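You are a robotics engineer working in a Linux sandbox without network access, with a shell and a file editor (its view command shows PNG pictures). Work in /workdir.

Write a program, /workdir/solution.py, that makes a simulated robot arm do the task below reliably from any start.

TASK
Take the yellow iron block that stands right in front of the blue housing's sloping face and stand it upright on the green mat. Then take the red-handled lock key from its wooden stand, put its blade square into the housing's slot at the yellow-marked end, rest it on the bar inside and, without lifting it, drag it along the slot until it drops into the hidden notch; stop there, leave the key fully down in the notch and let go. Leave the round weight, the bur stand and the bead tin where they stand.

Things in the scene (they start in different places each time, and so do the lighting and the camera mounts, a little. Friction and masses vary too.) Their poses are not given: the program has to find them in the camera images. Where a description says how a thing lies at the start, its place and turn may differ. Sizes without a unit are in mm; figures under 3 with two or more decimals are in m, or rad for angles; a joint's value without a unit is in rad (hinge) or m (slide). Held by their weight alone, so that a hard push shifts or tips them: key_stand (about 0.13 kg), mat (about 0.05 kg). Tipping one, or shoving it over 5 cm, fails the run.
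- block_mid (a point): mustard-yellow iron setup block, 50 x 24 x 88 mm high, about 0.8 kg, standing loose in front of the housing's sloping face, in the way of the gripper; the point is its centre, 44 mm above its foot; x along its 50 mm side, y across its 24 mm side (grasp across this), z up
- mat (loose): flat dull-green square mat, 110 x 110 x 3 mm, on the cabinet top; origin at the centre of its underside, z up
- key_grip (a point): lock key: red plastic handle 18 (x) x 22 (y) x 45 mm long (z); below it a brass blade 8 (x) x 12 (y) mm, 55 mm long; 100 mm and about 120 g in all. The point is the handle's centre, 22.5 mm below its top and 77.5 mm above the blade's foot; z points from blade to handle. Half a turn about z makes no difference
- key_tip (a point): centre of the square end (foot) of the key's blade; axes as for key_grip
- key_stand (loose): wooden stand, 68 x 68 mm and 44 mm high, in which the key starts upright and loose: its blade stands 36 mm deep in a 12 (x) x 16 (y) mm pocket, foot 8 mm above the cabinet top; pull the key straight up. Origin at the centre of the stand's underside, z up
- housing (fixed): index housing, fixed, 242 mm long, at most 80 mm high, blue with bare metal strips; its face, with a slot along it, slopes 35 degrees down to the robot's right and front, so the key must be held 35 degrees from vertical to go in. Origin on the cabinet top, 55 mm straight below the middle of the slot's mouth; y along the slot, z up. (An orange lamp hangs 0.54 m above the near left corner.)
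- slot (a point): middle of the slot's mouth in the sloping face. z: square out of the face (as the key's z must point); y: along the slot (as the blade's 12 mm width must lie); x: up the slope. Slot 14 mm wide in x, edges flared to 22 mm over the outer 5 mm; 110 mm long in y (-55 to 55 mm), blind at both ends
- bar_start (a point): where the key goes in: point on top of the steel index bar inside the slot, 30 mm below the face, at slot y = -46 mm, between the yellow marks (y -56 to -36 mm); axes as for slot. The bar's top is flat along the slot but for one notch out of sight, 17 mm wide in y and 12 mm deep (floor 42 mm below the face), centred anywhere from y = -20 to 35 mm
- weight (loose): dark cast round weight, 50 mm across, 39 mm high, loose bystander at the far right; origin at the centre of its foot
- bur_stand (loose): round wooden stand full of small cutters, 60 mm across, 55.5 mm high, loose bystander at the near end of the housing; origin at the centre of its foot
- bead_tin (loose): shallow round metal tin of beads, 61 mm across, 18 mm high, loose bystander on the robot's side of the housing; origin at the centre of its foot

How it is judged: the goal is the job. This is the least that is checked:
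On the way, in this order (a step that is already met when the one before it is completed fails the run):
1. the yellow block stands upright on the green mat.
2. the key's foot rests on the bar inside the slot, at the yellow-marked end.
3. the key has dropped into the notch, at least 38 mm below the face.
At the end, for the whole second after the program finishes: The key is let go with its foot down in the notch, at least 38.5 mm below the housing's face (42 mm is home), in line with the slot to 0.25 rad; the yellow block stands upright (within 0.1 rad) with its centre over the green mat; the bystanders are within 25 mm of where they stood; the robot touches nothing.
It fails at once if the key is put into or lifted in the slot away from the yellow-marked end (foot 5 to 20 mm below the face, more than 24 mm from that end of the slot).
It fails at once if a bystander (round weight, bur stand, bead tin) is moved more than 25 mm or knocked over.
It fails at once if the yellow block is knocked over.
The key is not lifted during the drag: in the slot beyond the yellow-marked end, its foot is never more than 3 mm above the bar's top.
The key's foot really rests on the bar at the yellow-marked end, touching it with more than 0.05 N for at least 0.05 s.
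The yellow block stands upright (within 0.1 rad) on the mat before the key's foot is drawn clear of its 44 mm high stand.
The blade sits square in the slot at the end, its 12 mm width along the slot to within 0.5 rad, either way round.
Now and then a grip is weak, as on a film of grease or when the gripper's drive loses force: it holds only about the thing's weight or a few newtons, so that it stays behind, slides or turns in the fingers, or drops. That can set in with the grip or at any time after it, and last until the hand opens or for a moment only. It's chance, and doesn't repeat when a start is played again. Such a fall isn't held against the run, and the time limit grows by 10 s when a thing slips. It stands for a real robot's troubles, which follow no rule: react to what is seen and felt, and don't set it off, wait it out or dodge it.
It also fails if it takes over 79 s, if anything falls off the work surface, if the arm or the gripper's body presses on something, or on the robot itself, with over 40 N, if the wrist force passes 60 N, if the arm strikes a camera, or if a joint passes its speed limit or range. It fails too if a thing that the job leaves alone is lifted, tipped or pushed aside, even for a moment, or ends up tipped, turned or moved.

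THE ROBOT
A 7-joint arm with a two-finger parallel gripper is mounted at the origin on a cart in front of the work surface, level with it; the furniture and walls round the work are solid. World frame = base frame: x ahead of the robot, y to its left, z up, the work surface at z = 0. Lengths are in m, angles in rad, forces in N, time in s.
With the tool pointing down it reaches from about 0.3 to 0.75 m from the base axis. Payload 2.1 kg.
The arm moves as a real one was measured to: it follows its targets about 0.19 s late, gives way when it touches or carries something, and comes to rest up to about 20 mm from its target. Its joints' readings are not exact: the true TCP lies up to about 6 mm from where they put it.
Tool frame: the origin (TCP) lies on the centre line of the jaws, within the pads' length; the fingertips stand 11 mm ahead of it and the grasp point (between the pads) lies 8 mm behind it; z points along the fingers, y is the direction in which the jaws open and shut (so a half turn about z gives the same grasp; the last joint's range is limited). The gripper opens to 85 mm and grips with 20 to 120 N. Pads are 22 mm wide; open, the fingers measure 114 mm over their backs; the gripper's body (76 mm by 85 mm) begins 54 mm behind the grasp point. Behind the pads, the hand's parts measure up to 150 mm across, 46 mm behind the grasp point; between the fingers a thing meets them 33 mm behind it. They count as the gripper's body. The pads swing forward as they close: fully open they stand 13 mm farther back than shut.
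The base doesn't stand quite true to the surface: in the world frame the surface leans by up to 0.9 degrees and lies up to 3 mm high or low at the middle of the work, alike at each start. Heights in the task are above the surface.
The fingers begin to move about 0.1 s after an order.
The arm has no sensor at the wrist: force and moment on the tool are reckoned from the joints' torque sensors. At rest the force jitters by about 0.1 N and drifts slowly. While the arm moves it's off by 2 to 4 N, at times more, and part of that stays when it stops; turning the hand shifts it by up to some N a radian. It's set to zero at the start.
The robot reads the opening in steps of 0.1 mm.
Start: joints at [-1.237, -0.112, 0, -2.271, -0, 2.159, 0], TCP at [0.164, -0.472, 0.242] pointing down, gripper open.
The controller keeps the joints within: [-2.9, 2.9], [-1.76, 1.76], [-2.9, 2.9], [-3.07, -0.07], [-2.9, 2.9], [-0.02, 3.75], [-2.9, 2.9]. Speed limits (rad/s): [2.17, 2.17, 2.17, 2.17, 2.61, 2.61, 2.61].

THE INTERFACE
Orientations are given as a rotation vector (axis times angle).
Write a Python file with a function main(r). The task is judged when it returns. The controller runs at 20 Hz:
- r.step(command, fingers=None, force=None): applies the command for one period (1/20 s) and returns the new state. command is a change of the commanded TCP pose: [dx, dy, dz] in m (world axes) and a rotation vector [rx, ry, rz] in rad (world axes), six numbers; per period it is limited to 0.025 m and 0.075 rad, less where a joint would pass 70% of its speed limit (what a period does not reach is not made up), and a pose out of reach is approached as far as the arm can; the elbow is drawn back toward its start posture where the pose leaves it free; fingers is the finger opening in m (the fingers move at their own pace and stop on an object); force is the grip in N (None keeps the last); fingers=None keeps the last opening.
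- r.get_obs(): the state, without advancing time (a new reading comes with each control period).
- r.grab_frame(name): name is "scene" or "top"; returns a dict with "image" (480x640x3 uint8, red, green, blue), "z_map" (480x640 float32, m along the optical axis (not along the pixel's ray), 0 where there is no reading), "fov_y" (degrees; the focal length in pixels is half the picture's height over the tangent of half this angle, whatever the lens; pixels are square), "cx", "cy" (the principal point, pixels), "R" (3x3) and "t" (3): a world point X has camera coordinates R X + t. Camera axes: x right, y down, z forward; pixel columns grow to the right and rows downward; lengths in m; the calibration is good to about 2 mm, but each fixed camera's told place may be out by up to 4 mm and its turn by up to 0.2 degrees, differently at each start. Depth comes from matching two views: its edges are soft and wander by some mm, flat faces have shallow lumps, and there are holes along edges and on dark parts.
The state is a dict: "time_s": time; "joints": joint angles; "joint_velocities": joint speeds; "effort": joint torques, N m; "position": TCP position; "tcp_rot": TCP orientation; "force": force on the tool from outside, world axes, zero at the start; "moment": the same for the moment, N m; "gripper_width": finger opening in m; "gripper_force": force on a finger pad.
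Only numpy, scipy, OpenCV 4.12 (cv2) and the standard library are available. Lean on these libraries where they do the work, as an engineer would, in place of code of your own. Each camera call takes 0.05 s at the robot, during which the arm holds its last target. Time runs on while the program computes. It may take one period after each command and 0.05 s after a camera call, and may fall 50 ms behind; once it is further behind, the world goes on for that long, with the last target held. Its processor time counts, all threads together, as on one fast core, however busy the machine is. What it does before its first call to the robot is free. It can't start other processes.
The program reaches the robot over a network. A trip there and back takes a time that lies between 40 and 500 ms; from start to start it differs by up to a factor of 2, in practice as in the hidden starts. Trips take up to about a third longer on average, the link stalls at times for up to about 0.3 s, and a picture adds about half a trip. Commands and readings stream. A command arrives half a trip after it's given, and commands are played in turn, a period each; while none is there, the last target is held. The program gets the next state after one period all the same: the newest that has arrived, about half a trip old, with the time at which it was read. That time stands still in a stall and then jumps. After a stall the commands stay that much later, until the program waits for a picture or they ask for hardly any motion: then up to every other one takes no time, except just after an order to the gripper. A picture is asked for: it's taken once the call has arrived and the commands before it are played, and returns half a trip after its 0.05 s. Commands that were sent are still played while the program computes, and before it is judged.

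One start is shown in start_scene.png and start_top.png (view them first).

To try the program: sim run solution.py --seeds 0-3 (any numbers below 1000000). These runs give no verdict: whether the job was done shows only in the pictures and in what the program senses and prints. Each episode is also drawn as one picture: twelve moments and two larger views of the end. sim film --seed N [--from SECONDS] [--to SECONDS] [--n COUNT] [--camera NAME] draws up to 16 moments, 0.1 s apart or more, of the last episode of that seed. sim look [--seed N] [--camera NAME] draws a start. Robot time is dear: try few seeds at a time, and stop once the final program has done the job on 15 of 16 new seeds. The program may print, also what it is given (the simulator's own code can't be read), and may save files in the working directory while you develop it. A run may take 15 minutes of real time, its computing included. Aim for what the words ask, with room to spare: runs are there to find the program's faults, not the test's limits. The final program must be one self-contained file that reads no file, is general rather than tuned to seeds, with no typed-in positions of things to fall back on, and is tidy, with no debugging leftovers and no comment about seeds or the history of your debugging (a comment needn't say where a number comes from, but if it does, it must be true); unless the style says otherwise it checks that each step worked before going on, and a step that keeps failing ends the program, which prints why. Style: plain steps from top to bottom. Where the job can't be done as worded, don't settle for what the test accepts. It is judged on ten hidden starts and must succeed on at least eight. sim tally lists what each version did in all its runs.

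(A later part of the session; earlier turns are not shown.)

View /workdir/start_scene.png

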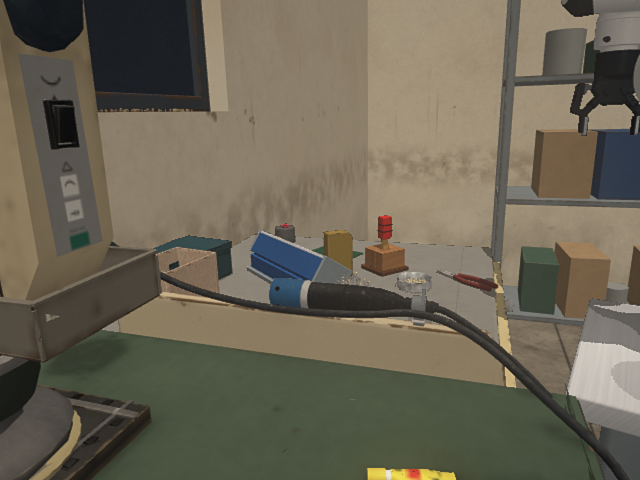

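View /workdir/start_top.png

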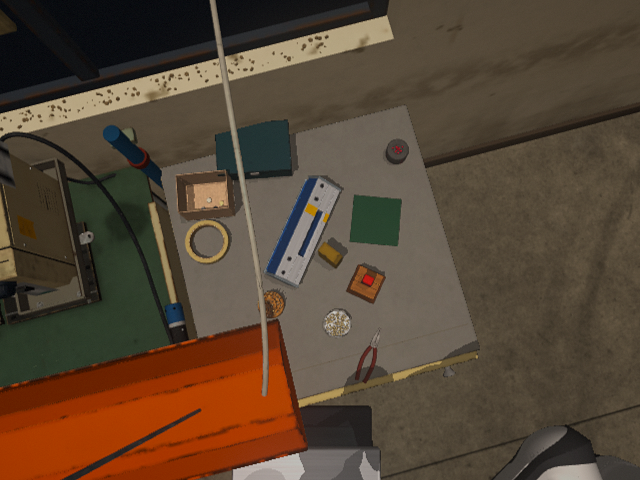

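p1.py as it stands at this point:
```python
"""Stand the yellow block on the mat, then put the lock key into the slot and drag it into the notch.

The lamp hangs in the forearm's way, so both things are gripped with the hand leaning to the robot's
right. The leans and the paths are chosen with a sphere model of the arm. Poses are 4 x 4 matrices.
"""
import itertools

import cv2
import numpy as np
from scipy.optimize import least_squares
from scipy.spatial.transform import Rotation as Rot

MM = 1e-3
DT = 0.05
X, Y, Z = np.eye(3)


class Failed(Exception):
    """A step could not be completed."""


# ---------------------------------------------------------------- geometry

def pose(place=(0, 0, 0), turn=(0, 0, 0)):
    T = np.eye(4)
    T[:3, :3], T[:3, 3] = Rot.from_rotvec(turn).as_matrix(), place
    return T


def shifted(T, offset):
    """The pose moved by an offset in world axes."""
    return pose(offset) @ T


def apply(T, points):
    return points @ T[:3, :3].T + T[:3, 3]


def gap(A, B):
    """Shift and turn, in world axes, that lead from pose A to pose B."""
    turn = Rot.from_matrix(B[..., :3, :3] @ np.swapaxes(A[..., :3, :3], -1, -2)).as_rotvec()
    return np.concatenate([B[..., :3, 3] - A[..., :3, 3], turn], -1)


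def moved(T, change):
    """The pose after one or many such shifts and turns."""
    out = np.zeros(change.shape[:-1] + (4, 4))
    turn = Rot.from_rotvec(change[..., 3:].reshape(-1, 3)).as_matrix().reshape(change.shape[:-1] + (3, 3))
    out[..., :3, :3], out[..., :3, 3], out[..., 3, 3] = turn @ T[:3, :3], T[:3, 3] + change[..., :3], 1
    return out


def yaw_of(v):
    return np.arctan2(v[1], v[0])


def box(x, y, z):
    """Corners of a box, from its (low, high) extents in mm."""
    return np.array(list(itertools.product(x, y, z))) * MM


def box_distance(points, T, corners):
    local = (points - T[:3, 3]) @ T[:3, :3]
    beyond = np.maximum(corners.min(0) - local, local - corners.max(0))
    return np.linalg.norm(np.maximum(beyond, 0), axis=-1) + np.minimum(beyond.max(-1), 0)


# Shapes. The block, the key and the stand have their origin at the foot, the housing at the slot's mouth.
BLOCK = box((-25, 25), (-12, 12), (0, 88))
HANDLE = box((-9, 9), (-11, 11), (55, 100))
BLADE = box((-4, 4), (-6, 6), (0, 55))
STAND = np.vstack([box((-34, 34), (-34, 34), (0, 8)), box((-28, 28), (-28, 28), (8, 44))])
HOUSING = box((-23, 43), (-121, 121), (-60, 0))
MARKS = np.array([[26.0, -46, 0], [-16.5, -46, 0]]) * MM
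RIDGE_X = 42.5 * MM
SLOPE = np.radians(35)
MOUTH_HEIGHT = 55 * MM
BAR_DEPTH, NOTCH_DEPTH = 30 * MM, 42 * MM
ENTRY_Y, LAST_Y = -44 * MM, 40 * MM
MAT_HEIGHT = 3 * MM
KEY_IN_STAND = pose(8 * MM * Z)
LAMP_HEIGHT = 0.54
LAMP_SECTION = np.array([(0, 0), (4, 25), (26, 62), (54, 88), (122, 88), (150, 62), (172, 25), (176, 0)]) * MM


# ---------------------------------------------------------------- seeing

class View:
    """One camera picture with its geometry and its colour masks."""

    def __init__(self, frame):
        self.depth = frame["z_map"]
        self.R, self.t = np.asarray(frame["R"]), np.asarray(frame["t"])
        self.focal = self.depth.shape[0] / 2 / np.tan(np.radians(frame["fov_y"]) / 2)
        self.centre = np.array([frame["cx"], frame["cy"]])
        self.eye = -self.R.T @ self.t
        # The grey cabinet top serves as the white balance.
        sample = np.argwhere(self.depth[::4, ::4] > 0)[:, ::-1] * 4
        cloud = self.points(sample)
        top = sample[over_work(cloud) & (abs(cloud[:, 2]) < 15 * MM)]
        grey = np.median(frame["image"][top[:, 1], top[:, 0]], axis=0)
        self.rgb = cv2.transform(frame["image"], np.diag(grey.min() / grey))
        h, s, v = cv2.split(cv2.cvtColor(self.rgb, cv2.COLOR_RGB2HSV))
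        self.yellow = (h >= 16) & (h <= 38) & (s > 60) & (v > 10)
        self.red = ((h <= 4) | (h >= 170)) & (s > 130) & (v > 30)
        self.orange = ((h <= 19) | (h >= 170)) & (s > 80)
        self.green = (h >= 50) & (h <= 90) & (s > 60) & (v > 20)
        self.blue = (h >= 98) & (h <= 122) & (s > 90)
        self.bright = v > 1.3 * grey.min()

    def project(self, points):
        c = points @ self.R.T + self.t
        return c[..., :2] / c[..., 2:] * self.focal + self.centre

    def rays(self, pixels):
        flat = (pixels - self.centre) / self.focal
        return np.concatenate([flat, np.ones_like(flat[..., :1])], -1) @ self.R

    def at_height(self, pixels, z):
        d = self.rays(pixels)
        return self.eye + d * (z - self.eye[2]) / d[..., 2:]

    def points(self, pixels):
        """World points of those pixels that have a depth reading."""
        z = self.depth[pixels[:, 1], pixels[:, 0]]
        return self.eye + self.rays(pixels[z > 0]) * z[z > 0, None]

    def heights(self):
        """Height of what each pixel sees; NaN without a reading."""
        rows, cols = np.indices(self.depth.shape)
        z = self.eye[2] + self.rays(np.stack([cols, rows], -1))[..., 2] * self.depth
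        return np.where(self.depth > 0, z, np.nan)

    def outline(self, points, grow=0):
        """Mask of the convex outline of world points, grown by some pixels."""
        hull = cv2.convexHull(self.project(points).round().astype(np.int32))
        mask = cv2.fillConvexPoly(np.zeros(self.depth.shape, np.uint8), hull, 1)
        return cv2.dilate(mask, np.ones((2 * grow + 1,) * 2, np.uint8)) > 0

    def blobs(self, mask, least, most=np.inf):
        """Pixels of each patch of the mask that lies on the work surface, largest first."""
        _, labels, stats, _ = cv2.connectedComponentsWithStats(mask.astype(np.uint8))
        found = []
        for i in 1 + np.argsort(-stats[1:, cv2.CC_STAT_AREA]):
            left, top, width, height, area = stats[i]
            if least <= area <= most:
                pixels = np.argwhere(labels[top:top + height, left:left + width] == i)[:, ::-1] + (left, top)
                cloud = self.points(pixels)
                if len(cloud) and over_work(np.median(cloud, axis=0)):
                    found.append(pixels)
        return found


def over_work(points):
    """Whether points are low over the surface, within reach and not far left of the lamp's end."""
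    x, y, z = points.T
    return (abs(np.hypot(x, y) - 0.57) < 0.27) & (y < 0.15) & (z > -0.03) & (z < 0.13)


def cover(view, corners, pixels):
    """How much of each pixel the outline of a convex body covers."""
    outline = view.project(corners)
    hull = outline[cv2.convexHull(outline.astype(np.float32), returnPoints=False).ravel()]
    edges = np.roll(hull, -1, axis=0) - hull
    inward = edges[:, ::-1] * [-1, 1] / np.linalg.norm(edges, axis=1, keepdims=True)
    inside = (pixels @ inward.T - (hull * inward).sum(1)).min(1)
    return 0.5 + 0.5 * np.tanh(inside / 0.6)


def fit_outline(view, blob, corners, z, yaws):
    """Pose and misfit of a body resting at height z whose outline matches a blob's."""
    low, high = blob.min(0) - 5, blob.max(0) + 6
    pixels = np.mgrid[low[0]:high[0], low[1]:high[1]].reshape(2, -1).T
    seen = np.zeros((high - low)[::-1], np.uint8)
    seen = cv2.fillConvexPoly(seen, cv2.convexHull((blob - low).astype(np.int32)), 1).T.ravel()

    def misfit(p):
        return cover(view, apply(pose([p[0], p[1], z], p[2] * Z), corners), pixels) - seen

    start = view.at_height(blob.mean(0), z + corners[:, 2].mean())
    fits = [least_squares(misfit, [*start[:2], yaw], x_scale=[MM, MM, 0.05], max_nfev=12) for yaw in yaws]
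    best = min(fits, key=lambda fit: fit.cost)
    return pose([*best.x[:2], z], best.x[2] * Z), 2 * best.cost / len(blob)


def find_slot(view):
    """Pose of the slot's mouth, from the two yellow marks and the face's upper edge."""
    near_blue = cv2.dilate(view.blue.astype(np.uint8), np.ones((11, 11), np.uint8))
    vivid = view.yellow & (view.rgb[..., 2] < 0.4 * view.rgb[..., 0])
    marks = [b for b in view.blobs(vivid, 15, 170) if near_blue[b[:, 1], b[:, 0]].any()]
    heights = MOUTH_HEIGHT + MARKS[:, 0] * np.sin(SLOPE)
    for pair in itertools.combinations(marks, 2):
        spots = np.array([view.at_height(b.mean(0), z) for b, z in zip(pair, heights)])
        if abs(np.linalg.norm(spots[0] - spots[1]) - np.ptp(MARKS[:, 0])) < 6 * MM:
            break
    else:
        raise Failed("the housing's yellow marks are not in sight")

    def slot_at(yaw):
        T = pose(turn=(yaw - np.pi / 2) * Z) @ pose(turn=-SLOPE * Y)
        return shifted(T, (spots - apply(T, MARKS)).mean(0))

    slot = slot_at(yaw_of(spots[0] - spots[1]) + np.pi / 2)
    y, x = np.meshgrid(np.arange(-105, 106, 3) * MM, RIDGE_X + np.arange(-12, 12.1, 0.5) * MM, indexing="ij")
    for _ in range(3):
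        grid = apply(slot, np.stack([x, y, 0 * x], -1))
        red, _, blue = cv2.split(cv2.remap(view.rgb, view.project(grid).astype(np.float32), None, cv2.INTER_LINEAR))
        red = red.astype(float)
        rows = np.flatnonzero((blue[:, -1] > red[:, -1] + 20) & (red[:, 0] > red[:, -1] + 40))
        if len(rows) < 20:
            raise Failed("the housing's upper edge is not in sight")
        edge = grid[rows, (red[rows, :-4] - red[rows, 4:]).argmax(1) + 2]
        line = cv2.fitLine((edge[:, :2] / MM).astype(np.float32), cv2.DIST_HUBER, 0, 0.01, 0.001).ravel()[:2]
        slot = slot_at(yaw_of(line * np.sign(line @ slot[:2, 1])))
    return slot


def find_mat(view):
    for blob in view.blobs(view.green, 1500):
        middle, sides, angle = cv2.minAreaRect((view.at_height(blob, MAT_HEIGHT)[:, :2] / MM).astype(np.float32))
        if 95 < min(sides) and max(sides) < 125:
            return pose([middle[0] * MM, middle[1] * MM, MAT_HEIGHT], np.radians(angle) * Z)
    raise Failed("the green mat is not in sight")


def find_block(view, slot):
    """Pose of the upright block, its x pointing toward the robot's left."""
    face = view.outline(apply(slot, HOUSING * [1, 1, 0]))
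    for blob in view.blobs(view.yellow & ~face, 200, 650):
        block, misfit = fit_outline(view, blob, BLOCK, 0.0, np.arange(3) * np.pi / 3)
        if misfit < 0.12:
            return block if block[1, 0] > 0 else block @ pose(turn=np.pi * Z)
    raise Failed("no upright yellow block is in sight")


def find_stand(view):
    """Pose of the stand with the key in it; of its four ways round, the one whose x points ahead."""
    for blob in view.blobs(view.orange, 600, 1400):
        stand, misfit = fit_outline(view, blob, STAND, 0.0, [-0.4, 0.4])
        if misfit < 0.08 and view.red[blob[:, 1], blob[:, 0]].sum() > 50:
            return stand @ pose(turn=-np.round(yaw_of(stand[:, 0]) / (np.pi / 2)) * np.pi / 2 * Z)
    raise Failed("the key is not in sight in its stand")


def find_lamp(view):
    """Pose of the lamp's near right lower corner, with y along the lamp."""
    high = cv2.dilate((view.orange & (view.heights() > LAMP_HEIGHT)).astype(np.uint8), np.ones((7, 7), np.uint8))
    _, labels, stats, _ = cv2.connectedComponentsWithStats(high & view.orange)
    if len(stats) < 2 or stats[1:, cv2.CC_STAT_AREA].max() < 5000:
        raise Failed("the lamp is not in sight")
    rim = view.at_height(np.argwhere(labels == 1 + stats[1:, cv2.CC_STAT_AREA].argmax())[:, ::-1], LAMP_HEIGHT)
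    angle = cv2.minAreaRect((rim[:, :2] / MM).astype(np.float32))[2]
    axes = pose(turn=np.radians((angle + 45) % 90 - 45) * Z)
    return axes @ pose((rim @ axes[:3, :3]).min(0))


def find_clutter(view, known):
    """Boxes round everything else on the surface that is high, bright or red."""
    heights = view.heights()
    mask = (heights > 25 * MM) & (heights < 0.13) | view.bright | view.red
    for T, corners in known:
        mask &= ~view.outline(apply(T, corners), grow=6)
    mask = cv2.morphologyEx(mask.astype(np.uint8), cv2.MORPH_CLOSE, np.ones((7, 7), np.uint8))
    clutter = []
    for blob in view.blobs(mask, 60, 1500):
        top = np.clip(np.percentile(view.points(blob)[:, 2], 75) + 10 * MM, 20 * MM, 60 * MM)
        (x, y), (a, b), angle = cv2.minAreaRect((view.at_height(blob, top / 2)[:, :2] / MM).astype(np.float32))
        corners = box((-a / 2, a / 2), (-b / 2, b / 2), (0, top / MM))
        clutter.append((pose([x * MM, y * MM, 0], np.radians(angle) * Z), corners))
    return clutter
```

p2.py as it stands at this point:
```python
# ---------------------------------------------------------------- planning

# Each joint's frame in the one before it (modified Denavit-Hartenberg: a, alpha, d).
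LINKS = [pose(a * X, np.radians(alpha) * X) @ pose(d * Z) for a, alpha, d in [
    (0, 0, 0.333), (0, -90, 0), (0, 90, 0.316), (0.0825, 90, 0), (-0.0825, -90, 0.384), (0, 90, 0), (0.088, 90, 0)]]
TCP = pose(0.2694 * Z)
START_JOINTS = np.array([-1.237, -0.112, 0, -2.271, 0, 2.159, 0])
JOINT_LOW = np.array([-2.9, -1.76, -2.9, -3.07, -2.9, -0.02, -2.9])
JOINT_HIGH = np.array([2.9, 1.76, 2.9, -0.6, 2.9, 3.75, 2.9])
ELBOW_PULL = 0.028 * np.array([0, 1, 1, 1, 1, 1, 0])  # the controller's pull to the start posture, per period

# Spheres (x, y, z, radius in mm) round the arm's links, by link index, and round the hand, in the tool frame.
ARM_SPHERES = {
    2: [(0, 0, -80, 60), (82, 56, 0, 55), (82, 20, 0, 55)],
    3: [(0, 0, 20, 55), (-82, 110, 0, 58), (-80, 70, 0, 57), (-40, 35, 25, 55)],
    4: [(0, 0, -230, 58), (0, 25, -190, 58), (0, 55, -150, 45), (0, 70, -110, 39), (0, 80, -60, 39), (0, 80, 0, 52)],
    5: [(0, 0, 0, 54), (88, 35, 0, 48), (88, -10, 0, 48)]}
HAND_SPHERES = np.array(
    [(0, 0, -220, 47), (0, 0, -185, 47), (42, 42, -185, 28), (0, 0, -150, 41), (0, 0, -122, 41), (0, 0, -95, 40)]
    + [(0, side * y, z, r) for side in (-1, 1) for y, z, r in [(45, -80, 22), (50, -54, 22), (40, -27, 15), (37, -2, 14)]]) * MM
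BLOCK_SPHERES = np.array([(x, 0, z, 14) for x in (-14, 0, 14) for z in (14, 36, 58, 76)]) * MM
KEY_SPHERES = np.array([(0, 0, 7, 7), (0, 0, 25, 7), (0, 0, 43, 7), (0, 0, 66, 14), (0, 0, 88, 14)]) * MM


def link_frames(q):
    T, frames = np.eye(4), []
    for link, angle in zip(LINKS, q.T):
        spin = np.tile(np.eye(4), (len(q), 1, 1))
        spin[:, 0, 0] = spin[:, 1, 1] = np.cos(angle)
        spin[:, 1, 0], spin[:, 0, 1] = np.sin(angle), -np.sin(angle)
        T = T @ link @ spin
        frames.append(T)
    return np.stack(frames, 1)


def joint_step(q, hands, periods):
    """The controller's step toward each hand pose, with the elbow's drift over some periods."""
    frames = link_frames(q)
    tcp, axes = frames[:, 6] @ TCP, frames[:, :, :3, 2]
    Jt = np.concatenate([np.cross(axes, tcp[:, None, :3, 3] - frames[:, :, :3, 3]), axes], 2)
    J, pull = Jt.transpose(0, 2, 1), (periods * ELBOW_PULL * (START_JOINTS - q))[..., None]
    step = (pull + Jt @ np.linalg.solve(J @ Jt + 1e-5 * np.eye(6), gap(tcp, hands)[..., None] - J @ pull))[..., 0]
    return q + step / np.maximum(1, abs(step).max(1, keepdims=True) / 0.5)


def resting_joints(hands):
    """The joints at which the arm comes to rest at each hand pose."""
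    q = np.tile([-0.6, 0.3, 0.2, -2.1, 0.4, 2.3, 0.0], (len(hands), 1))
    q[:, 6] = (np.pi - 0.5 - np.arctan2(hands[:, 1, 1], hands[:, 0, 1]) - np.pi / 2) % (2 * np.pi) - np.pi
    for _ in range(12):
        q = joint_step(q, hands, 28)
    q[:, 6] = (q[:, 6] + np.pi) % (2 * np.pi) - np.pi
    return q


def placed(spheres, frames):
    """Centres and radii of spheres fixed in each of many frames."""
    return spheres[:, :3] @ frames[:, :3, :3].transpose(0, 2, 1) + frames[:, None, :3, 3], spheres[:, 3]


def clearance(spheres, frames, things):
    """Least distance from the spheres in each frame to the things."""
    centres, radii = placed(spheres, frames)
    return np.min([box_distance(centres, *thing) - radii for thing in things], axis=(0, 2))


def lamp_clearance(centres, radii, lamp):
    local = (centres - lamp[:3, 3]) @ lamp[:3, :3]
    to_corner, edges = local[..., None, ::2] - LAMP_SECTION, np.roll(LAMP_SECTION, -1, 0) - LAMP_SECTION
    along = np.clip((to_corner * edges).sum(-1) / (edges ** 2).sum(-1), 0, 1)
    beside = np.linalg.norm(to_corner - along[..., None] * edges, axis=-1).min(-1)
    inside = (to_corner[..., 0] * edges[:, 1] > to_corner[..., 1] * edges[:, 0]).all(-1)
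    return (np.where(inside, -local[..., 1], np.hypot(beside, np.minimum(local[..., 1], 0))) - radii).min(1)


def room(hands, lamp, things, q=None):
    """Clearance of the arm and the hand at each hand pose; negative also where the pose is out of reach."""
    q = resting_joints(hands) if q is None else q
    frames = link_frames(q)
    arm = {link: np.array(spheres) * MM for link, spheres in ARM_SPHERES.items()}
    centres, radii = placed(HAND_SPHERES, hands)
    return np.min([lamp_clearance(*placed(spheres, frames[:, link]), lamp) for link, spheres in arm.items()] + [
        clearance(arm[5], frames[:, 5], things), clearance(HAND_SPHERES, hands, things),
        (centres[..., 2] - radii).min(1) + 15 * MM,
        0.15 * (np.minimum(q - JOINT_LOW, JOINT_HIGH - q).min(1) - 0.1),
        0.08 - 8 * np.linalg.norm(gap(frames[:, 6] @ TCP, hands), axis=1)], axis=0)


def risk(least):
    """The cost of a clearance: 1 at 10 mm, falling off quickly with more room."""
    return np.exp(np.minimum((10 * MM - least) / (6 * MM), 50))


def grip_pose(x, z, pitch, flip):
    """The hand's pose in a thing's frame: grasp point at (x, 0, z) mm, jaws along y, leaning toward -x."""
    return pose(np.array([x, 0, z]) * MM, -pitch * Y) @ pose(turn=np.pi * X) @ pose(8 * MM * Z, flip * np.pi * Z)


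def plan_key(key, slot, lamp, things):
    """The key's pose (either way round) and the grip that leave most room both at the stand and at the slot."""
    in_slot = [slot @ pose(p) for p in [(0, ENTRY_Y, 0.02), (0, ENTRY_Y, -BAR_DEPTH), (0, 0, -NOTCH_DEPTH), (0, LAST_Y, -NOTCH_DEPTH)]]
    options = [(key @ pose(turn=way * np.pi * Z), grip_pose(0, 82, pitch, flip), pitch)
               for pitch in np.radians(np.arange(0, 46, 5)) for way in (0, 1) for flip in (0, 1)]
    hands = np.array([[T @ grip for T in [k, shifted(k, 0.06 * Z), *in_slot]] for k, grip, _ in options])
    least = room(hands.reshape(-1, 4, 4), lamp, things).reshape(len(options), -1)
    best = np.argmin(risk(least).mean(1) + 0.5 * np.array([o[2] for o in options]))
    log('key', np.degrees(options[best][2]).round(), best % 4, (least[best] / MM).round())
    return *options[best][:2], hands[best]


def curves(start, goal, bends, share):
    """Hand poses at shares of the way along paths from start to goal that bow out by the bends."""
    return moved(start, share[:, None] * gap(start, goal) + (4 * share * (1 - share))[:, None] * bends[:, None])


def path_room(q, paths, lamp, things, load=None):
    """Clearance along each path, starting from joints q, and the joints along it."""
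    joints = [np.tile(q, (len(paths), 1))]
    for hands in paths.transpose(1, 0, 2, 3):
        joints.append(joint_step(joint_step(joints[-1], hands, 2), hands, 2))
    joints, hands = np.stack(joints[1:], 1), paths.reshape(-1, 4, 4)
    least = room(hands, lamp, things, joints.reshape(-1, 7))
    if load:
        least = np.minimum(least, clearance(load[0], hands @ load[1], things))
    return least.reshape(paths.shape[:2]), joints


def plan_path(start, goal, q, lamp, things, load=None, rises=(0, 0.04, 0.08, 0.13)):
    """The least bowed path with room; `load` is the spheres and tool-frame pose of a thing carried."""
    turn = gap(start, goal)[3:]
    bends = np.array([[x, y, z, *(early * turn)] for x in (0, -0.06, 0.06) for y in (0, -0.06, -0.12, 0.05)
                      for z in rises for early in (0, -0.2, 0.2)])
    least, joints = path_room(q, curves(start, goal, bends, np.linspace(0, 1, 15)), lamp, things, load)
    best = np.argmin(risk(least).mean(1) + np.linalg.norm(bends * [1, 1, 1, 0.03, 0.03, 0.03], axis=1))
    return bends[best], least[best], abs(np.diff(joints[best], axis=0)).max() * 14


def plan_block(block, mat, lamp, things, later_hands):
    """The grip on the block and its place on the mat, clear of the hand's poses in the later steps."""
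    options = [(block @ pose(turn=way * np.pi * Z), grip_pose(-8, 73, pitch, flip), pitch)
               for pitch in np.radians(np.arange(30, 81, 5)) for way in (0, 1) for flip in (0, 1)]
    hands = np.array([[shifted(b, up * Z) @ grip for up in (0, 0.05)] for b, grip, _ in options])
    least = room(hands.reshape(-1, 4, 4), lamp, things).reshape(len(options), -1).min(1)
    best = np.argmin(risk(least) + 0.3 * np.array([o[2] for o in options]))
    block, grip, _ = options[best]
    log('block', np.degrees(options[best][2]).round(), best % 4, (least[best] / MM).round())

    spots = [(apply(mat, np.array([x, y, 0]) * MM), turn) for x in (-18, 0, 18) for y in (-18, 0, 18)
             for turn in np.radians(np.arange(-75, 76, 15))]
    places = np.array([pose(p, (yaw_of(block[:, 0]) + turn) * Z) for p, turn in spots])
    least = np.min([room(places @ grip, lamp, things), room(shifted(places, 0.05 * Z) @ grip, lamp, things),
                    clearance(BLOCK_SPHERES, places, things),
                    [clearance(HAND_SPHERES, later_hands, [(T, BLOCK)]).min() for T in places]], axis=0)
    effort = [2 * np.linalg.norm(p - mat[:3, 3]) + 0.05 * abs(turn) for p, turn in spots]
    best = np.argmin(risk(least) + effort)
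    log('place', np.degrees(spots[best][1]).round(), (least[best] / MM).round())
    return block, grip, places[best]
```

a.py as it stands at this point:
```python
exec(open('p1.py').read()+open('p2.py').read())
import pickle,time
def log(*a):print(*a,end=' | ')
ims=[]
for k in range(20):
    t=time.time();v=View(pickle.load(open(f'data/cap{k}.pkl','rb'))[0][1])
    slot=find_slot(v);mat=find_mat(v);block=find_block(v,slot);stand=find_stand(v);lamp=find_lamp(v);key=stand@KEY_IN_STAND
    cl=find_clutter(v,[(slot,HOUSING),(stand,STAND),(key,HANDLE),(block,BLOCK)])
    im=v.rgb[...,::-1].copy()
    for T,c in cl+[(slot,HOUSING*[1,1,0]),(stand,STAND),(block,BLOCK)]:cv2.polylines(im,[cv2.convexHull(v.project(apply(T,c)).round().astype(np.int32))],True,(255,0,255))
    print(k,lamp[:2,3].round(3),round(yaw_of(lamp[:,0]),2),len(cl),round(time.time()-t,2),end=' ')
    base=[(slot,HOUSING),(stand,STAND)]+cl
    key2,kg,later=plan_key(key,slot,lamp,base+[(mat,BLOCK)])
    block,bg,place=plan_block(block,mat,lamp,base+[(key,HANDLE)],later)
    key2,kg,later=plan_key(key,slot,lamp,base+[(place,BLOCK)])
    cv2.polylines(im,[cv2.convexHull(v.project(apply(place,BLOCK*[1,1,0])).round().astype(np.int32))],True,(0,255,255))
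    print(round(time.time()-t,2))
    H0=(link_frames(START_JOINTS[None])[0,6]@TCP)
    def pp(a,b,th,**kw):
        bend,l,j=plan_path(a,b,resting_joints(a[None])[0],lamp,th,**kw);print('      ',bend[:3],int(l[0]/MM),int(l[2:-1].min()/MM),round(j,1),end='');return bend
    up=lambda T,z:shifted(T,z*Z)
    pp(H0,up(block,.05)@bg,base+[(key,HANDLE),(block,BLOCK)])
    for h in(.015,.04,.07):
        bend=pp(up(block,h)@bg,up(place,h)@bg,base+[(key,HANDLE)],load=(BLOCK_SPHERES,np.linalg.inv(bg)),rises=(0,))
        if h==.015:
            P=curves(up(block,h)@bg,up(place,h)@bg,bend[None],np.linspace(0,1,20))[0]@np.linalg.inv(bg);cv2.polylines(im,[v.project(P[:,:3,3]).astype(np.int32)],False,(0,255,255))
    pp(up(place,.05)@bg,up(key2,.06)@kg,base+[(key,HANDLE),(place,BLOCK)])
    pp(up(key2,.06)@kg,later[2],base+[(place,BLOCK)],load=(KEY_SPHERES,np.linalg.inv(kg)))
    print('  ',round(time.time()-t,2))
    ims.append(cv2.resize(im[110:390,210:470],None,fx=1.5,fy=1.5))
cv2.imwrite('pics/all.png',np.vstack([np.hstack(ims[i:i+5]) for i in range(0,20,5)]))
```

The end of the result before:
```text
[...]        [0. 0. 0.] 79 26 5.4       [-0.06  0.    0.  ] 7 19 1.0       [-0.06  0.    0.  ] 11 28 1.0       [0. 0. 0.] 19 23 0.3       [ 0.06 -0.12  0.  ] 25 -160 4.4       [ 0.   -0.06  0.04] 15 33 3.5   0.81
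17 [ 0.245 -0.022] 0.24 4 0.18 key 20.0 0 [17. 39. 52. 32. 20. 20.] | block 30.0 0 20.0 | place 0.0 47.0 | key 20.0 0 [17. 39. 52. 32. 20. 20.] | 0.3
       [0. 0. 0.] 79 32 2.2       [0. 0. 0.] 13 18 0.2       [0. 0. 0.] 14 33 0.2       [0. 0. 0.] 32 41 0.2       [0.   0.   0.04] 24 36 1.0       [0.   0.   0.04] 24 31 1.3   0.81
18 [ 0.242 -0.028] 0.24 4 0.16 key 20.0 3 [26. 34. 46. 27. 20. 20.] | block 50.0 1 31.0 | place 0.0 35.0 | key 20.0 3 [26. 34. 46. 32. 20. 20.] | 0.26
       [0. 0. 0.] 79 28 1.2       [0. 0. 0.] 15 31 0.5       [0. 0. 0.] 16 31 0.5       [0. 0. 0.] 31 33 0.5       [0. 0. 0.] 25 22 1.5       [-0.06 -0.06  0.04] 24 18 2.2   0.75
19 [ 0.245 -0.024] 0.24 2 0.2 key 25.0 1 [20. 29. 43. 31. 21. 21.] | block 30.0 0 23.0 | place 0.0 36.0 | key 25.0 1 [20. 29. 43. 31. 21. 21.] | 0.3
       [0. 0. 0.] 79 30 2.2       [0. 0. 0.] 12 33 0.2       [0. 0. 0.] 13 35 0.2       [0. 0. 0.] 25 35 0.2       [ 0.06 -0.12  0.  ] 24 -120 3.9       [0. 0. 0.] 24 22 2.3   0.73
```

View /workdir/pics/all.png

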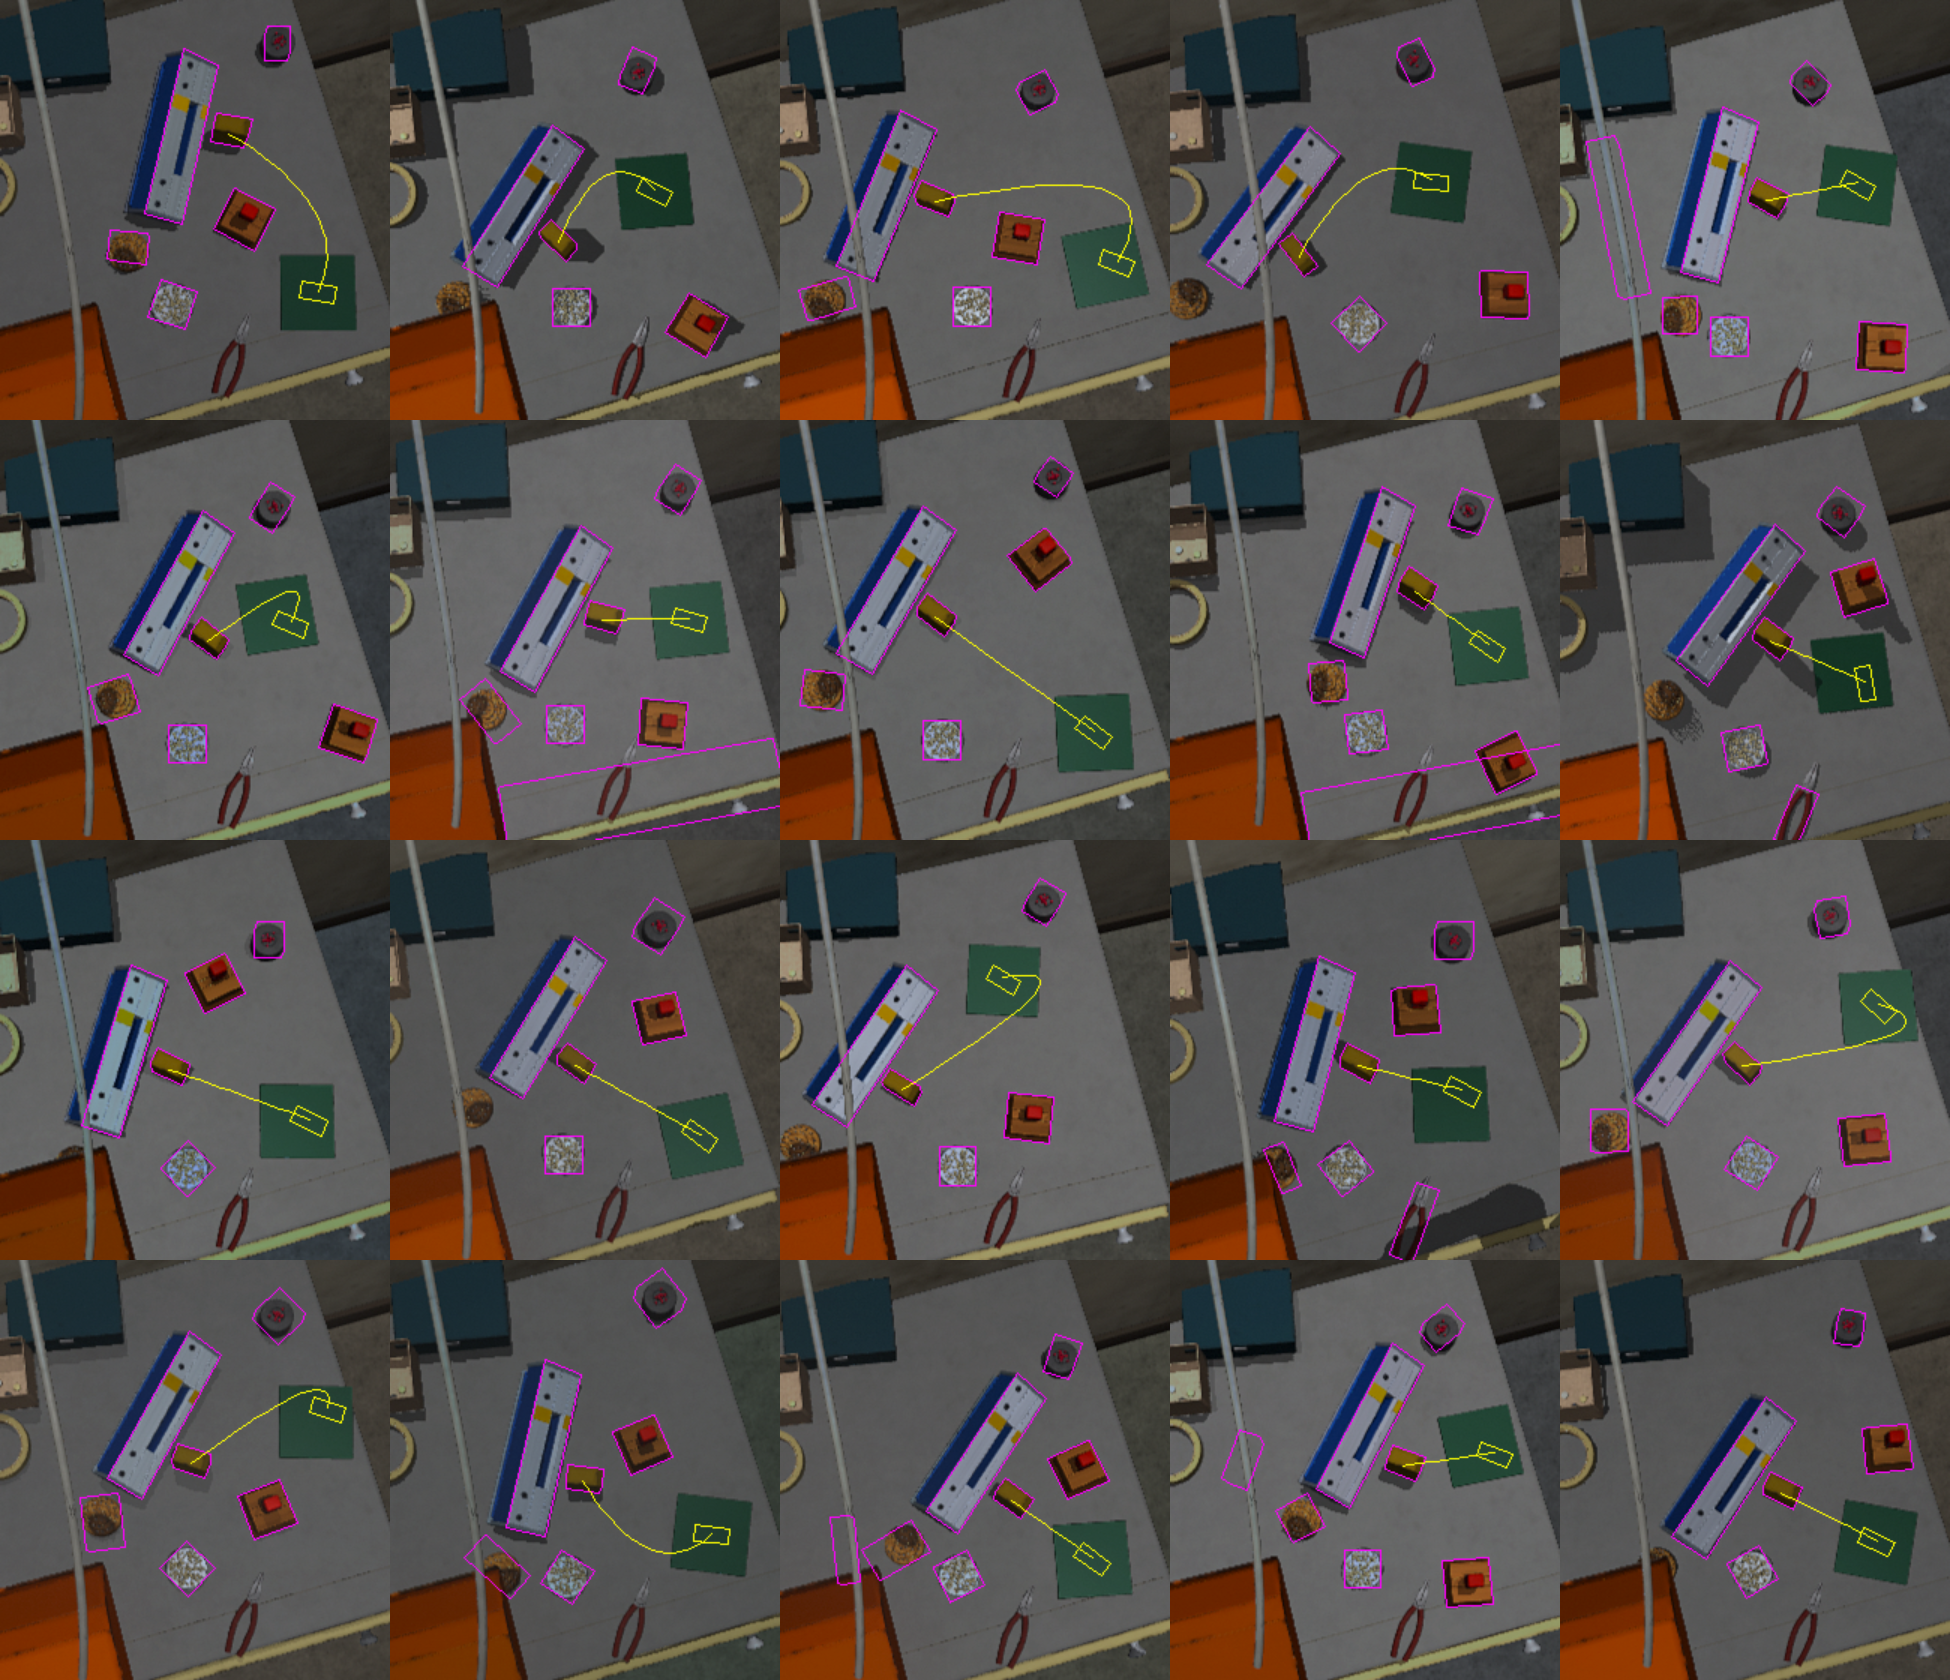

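```bash
cd /workdir; python - <<'E'
s=open('p1.py').read()
s=s.replace("| view.bright | view.red","| view.bright & ~view.yellow | view.red")
s=s.replace('''    out[..., :3, :3], out[..., :3, 3], out[..., 3, 3] = turn @ T[:3, :3], T[:3, 3] + change[..., :3], 1''','''    out[..., :3, :3], out[..., :3, 3], out[..., 3, 3] = turn @ T[:3, :3], T[:3, 3] + change[..., :3], 1''')
open('p1.py','w').write(s)
s=open('p2.py').read()
s=s[:s.index("def plan_key")]+'''def grips(thing, x, z, pitches):
    """Ways to grip an upright thing: its pose as gripped, the hand's pose in it, and a cost.

    The thing may be taken either way round, and a little askew, as the closing jaws turn it square.
    """
    return [(thing @ pose(turn=(way + skew) * Z), grip_pose(x, z, pitch, flip), 0.5 * pitch + 1.5 * abs(skew))
            for pitch in np.radians(pitches) for way in (0, np.pi) for flip in (0, 1) for skew in (0, -0.12, 0.12, -0.24, 0.24)]


def plan_key(key, slot, q, lamp, things):
    """The grip that leaves most room both at the stand and along the slot, and the hand's poses there."""
    in_slot = [slot @ pose(p) for p in [(0, ENTRY_Y, HOVER), (0, ENTRY_Y, -BAR_DEPTH),
                                        (0, 0, -NOTCH_DEPTH), (0, LAST_Y, -NOTCH_DEPTH)]]
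    options = grips(key, 0, 82, range(0, 46, 5))
    hands = np.array([[T @ grip for T in [k, shifted(k, KEY_LIFT * Z), *in_slot]] for k, grip, _ in options])
    joints = resting_joints(hands.reshape(-1, 4, 4))
    least = room(hands.reshape(-1, 4, 4), lamp, things, joints).reshape(hands.shape[:2])
    twist = joints[:, 6].reshape(hands.shape[:2])
    turning = abs(twist[:, 1] - q[6]) + 2 * abs(twist[:, 2] - twist[:, 1])
    best = np.argmin(risk(least).mean(1) + [o[2] for o in options] + 0.03 * turning)
    log('key', best // 20 * 5, best % 20 // 5, best % 5, (least[best] / MM).round())
    return *options[best][:2], hands[best]


def plan_block(block, mat, q, lamp, things, later_hands):
    """The grip on the block and its place on the mat, clear of the hand's poses in the later steps."""
    options = grips(block, -8, 73, range(30, 81, 5))
    hands = np.array([[shifted(b, up * Z) @ grip for up in (0, BLOCK_APPROACH)] for b, grip, _ in options])
    joints = resting_joints(hands.reshape(-1, 4, 4))
    least = room(hands.reshape(-1, 4, 4), lamp, things, joints).reshape(hands.shape[:2]).min(1)
    best = np.argmin(risk(least) + [o[2] for o in options] + 0.03 * abs(joints[::2, 6] - q[6]))
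    block, grip, _ = options[best]
    log('block', 30 + best // 20 * 5, best % 20 // 5, best % 5, (least[best] / MM).round())

    spots = [(apply(mat, np.array([x, y, 0]) * MM), turn) for x in (-18, 0, 18) for y in (-18, 0, 18)
             for turn in np.radians(np.arange(-60, 61, 15))]
    places = np.array([pose(p, (yaw_of(block[:, 0]) + turn) * Z) for p, turn in spots])
    least = np.min([room(places @ grip, lamp, things), room(shifted(places, BLOCK_APPROACH * Z) @ grip, lamp, things),
                    clearance(BLOCK_SPHERES, places, things),
                    [clearance(HAND_SPHERES, later_hands, [(T, BLOCK)]).min() for T in places]], axis=0)
    best = np.argmin(risk(least) + [2 * np.linalg.norm(p - mat[:3, 3]) + 0.05 * abs(turn) for p, turn in spots])
    log('place', np.degrees(spots[best][1]).round(), (least[best] / MM).round())
    return block, grip, places[best]


def plan_path(start, goal, q, lamp, things, load=None, rises=(0, 0.04, 0.08, 0.13), speed=0.3):
    """The least bowed path with room, as a pose per period, and its cost.

    `load` holds the spheres round a thing that is carried and its pose in the tool frame.
    """
    changes = [gap(start, goal)]
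    angle = np.linalg.norm(changes[0][3:])
    if angle > 2:  # the last joint may have to go the long way round
        changes.append(changes[0] * np.repeat([1, 1 - 2 * np.pi / angle], 3))
    options = np.array([(change, [x, y, z, *(early * change[3:])]) for change in changes for z in rises
                        for x in (0, -0.05, 0.05) for y in (0, -0.03, -0.07, -0.12) for early in (0, -0.2, 0.2)])

    def along(option, share):
        return share[:, None] * option[..., :1, :] + (4 * share * (1 - share))[:, None] * option[..., 1:, :]

    shares = np.linspace(0, 1, 17)
    paths = moved(start, along(options, shares))
    joints = [np.tile(q, (len(paths), 1))]
    for hands in paths.transpose(1, 0, 2, 3):
        joints.append(joint_step(joint_step(joints[-1], hands, 2), hands, 2))
    joints, hands = np.stack(joints[1:], 1), paths.reshape(-1, 4, 4)
    least = room(hands, lamp, things, joints.reshape(-1, 7))
    if load:
        least = np.minimum(least, clearance(load[0], hands @ load[1], things))
    least = least.reshape(paths.shape[:2])
    steps = gap(paths[:, :-1].reshape(-1, 4, 4), paths[:, 1:].reshape(-1, 4, 4)).reshape(len(paths), -1, 2, 3)
    seconds = np.maximum((np.linalg.norm(steps, axis=3) / [speed, 1.25]).max(2), abs(np.diff(joints, axis=1)).max(2) / 1.25)
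    cost = risk(least).mean(1) + 0.05 * seconds.sum(1) + np.linalg.norm(options[:, 1, :3], axis=1)
    best = cost.argmin()
    log('path', options[best, 1, :3], int(least[best, 0] / MM), int(least[best, 2:-1].min() / MM), seconds[best].sum().round(1))
    if least[best].min() < -15 * MM:
        cost[best] = np.inf
    clock = np.r_[0, np.cumsum(seconds[best])]
    return moved(start, along(options[best], np.interp(eased(clock[-1]) * clock[-1], clock, shares))), cost[best]


def eased(seconds, ramp=0.5):
    """Share of the way done after each period, for a move that would take some seconds at full speed."""
    pace = np.convolve(np.ones(int(seconds / DT) + 1), np.hanning(int(ramp / DT) + 2)[1:-1])
    return np.cumsum(pace) / pace.sum()


'''
s=s.replace("\n\ndef link_frames","""
BLOCK_APPROACH = 45 * MM  # height above the grip at which the open hand arrives
KEY_LIFT = 52 * MM        # likewise; it also draws the blade clear of the stand
HOVER = 15 * MM           # the key's foot over the face before it goes in


def link_frames""")
open('p2.py','w').write(s)
E
cat > a.py <<'E'
exec(open('p1.py').read()+open('p2.py').read())
import pickle,time
def log(*a):print(*a,end=' | ')
for k in range(20):
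    t=time.time();v=View(pickle.load(open(f'data/cap{k}.pkl','rb'))[0][1])
    slot=find_slot(v);mat=find_mat(v);block=find_block(v,slot);stand=find_stand(v);lamp=find_lamp(v);key=stand@KEY_IN_STAND
    cl=find_clutter(v,[(slot,HOUSING),(stand,STAND),(key,HANDLE),(block,BLOCK)])
    print(k,len(cl),end=' ')
    base=[(slot,HOUSING),(stand,STAND)]+cl
    key2,kg,later=plan_key(key,slot,START_JOINTS,lamp,base+[(mat,BLOCK)])
    block,bg,place=plan_block(block,mat,START_JOINTS,lamp,base+[(key,HANDLE)],later)
    key2,kg,later=plan_key(key,slot,resting_joints((place@bg)[None])[0],lamp,base+[(place,BLOCK)])
    print(round(time.time()-t,2),end='\n     ')
    H0=(link_frames(START_JOINTS[None])[0,6]@TCP)
    def pp(a,b,th,**kw):plan_path(a,b,resting_joints(a[None])[0],lamp,th,**kw)
    up=lambda T,z:shifted(T,z*Z)
    pp(H0,up(block,.045)@bg,base+[(key,HANDLE),(block,BLOCK)])
    for h in(.015,.045):
        pp(up(block,h)@bg,up(place,h)@bg,base+[(key,HANDLE)],load=(BLOCK_SPHERES,np.linalg.inv(bg)),rises=(0,),speed=.12)
    pp(up(place,.045)@bg,up(key2,.052)@kg,base+[(key,HANDLE),(place,BLOCK)])
    pp(up(key2,.052)@kg,later[2],base+[(place,BLOCK)],load=(KEY_SPHERES,np.linalg.inv(kg)))
    print('  ',round(time.time()-t,2))
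E
OMP_NUM_THREADS=1 python a.py
```

```text
0 4 key 45 3 0 [28. 28. 76. 34. 22. 21.] | block 45 1 0 35.0 | place 0.0 49.0 | key 45 3 0 [28. 28. 76. 34. 22. 21.] | 0.61
     path [0. 0. 0.] 79 17 2.1 | path [ 0.   -0.07  0.  ] 12 29 2.5 | path [ 0.   -0.07  0.  ] 16 31 2.5 | path [0.   0.   0.04] 21 27 1.1 | path [-0.05  0.    0.04] 16 26 1.1 |    1.08
1 3 key 25 3 0 [25. 48. 29. 10. 11. 21.] | block 65 1 0 23.0 | place 15.0 33.0 | key 25 3 0 [25. 48. 29. 10. 11. 21.] | 0.54
     path [0. 0. 0.] 79 29 1.9 | path [ 0.05 -0.03  0.  ] 13 5 1.6 | path [0. 0. 0.] 17 20 1.4 | path [0.   0.   0.04] 23 25 1.3 | path [0.   0.   0.04] 16 31 1.4 |    1.03
2 4 key 35 0 0 [ 2.  5. 24. 24. 11.  4.] | block 55 1 4 0.0 | place 0.0 47.0 | key 35 0 0 [ 2.  5. 24. 24. 11.  4.] | 0.5
     path [ 0.05 -0.07  0.  ] 79 20 2.2 | path [ 0.05 -0.12  0.  ] 3 -15 3.1 | path [ 0.05 -0.12  0.  ] 0 6 3.1 | path [ 0.   -0.07  0.  ] 22 -2 2.2 | path [0.05 0.   0.04] 5 25 2.5 |    1.18
3 3 key 45 1 0 [28. 55. 33. 34. 20. 10.] | block 80 1 0 21.0 | place 45.0 41.0 | key 45 1 0 [28. 55. 33. 34. 20. 10.] | 0.47
     path [0. 0. 0.] 79 27 2.1 | path [0.05 0.   0.  ] 12 -23 2.1 | path [0.05 0.   0.  ] 16 6 2.1 | path [0.   0.   0.04] 24 28 1.5 | path [ 0.   -0.07  0.04] 15 22 1.4 |    0.9
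4 5 key 20 3 0 [26. 58. 36. 32. 20. 18.] | block 55 1 0 25.0 | place 0.0 42.0 | key 20 1 0 [26. 37. 36. 32. 20. 18.] | 0.48
     path [0. 0. 0.] 79 25 2.0 | path [0. 0. 0.] 12 27 1.2 | path [0. 0. 0.] 16 28 1.2 | path [0.   0.   0.04] 22 29 1.2 | path [ 0.05 -0.07  0.04] 16 20 1.6 |    0.97
5 4 key 20 0 0 [26. 49. 36. 19. 20. 14.] | block 60 1 0 33.0 | place 15.0 24.0 | key 20 0 0 [26. 49. 36. 24. 20. 14.] | 0.78
     path [0. 0. 0.] 79 28 1.9 | path [ 0.05 -0.03  0.  ] 14 22 1.4 | path [0. 0. 0.] 18 29 1.1 | path [0.   0.   0.04] 22 26 1.7 | path [ 0.05 -0.07  0.08] 15 24 1.5 |    1.38
6 4 key 20 3 0 [20. 26. 30. 26. 16. 18.] | block 50 1 0 26.0 | place 0.0 38.0 | key 20 3 0 [20. 26. 30. 26. 16. 18.] | 0.51
     path [0. 0. 0.] 79 21 1.9 | path [0. 0. 0.] 12 25 1.1 | path [0. 0. 0.] 15 28 1.1 | path [0.   0.   0.04] 22 30 1.5 | path [-0.05 -0.07  0.08] 16 16 1.9 |    1.28
7 4 key 40 1 0 [23. 12. 53. 33. 21. 21.] | block 75 1 0 31.0 | place 0.0 52.0 | key 40 1 0 [23. 12. 53. 33. 21. 21.] | 0.58
     path [0. 0. 0.] 79 31 2.1 | path [0. 0. 0.] 10 45 2.4 | path [0. 0. 0.] 14 44 2.4 | path [0.   0.   0.04] 23 22 1.0 | path [0.   0.   0.04] 11 26 0.7 |    1.11
8 4 key 15 0 0 [26. 61. 44. 32. 20. 20.] | block 50 1 0 30.0 | place 0.0 45.0 | key 15 1 0 [26. 61. 44. 32. 20. 20.] | 0.52
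     path [0. 0. 0.] 79 24 2.0 | path [0. 0. 0.] 15 30 1.1 | path [0. 0. 0.] 18 33 1.1 | path [0.   0.   0.04] 22 29 0.7 | path [0. 0. 0.] 15 19 1.2 |    0.99
9 3 key 25 3 2 [27. 27. 35. 28. 19. 10.] | block 60 1 0 28.0 | place 0.0 31.0 | key 25 3 2 [27. 27. 35. 32. 19. 10.] | 0.51
     path [0. 0. 0.] 79 27 1.9 | path [0. 0. 0.] 9 26 1.2 | path [0. 0. 0.] 13 28 1.2 | path [-0.05 -0.07  0.  ] 22 15 2.2 | path [-0.05 -0.03  0.  ] 16 15 2.1 |    1.3
10 3 key 35 0 1 [20.  8. 48. 33. 21. 21.] | block 65 1 0 30.0 | place 0.0 30.0 | key 40 0 1 [27. 36. 53. 32. 12. 13.] | 0.87
     path [0. 0. 0.] 79 27 2.0 | path [0. 0. 0.] 14 41 1.8 | path [0. 0. 0.] 18 36 1.8 | path [0.   0.   0.04] 23 28 2.2 | path [0.   0.   0.04] 16 24 1.0 |    1.46
11 3 key 30 3 0 [27. 28. 51. 33. 21. 21.] | block 40 1 0 19.0 | place 0.0 40.0 | key 30 1 0 [27. 31. 51. 33. 21. 21.] | 0.53
     path [0. 0. 0.] 79 27 1.9 | path [0. 0. 0.] 13 34 1.9 | path [0. 0. 0.] 16 32 1.9 | path [0.   0.   0.04] 21 29 0.9 | path [0.   0.   0.04] 15 25 1.0 |    1.02
12 3 key 45 1 4 [14. 10. 42. 15. 22. 21.] | block 75 1 1 22.0 | place 0.0 39.0 | key 45 1 4 [14. 10. 42. 15. 22. 21.] | 0.59
     path [0. 0. 0.] 79 31 2.1 | path [ 0.05 -0.12  0.  ] 9 -23 2.7 | path [ 0.05 -0.07  0.  ] 14 3 2.1 | path [0.   0.   0.04] 23 20 0.9 | path [ 0.   -0.12  0.04] 9 26 1.4 |    1.17
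13 4 key 25 3 0 [27. 26. 34. 31. 21. 16.] | block 60 1 0 26.0 | place 0.0 28.0 | key 25 3 0 [27. 26. 34. 31. 21. 16.] | 0.61
     path [0. 0. 0.] 79 27 2.0 | path [0. 0. 0.] 12 30 1.3 | path [0. 0. 0.] 16 29 1.3 | path [-0.05  0.    0.04] 22 28 1.8 | path [-0.05 -0.07  0.04] 16 15 1.6 |    1.3
14 4 key 40 1 0 [28. 37. 47. 33. 21. 21.] | block 55 1 0 14.0 | place 0.0 74.0 | key 40 1 0 [28. 37. 47. 33. 21. 21.] | 0.54
     path [0. 0. 0.] 79 30 2.0 | path [ 0.   -0.07  0.  ] 13 12 2.0 | path [-0.05  0.    0.  ] 16 27 2.0 | path [0.   0.   0.04] 22 30 0.8 | path [ 0.   -0.03  0.04] 16 21 1.1 |    1.02
15 4 key 40 1 0 [22. 17. 43. 19. 21. 21.] | block 50 1 2 13.0 | place 0.0 41.0 | key 40 1 0 [22. 17. 60. 33. 21. 21.] | 0.47
     path [0. 0. 0.] 79 22 2.0 | path [ 0.05 -0.03  0.  ] 10 23 2.0 | path [0. 0. 0.] 13 15 1.8 | path [0.   0.   0.04] 22 27 1.3 | path [ 0.   -0.03  0.04] 16 26 1.0 |    0.97
16 4 key 30 0 0 [22. 16. 53. 33. 21. 21.] | block 30 1 3 13.0 | place 0.0 40.0 | key 25 1 0 [16. 16. 39. 33. 21. 21.] | 0.57
     path [0. 0. 0.] 79 22 1.9 | path [-0.05  0.    0.  ] 10 22 1.9 | path [0. 0. 0.] 14 20 1.7 | path [0.   0.   0.04] 21 23 0.9 | path [ 0.   -0.03  0.04] 15 29 1.1 |    1.06
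17 5 key 25 0 0 [26. 41. 64. 33. 21. 21.] | block 30 1 0 20.0 | place 0.0 35.0 | key 25 1 0 [26. 41. 64. 33. 21. 21.] | 0.54
     path [0. 0. 0.] 79 25 1.7 | path [0. 0. 0.] 13 18 1.2 | path [0. 0. 0.] 17 33 1.2 | path [0.   0.   0.04] 21 29 0.6 | path [0.   0.   0.04] 16 25 0.8 |    1.08
18 5 key 20 3 0 [26. 33. 46. 27. 20. 20.] | block 50 1 0 32.0 | place 0.0 35.0 | key 20 3 0 [26. 33. 46. 32. 20. 20.] | 0.65
     path [0. 0. 0.] 79 22 1.8 | path [0. 0. 0.] 15 29 1.2 | path [0. 0. 0.] 18 31 1.2 | path [0.   0.   0.04] 22 30 1.7 | path [-0.05 -0.07  0.08] 16 18 2.0 |    1.62
19 3 key 25 3 0 [27. 19. 41. 31. 21. 21.] | block 30 1 0 23.0 | place 0.0 36.0 | key 25 3 0 [27. 19. 41. 31. 21. 21.] | 0.53
     path [0. 0. 0.] 79 23 1.8 | path [0. 0. 0.] 12 31 1.3 | path [0. 0. 0.] 16 34 1.3 | path [ 0.   -0.03  0.04] 21 27 1.7 | path [-0.05 -0.03  0.04] 15 27 1.9 |    1.33
```

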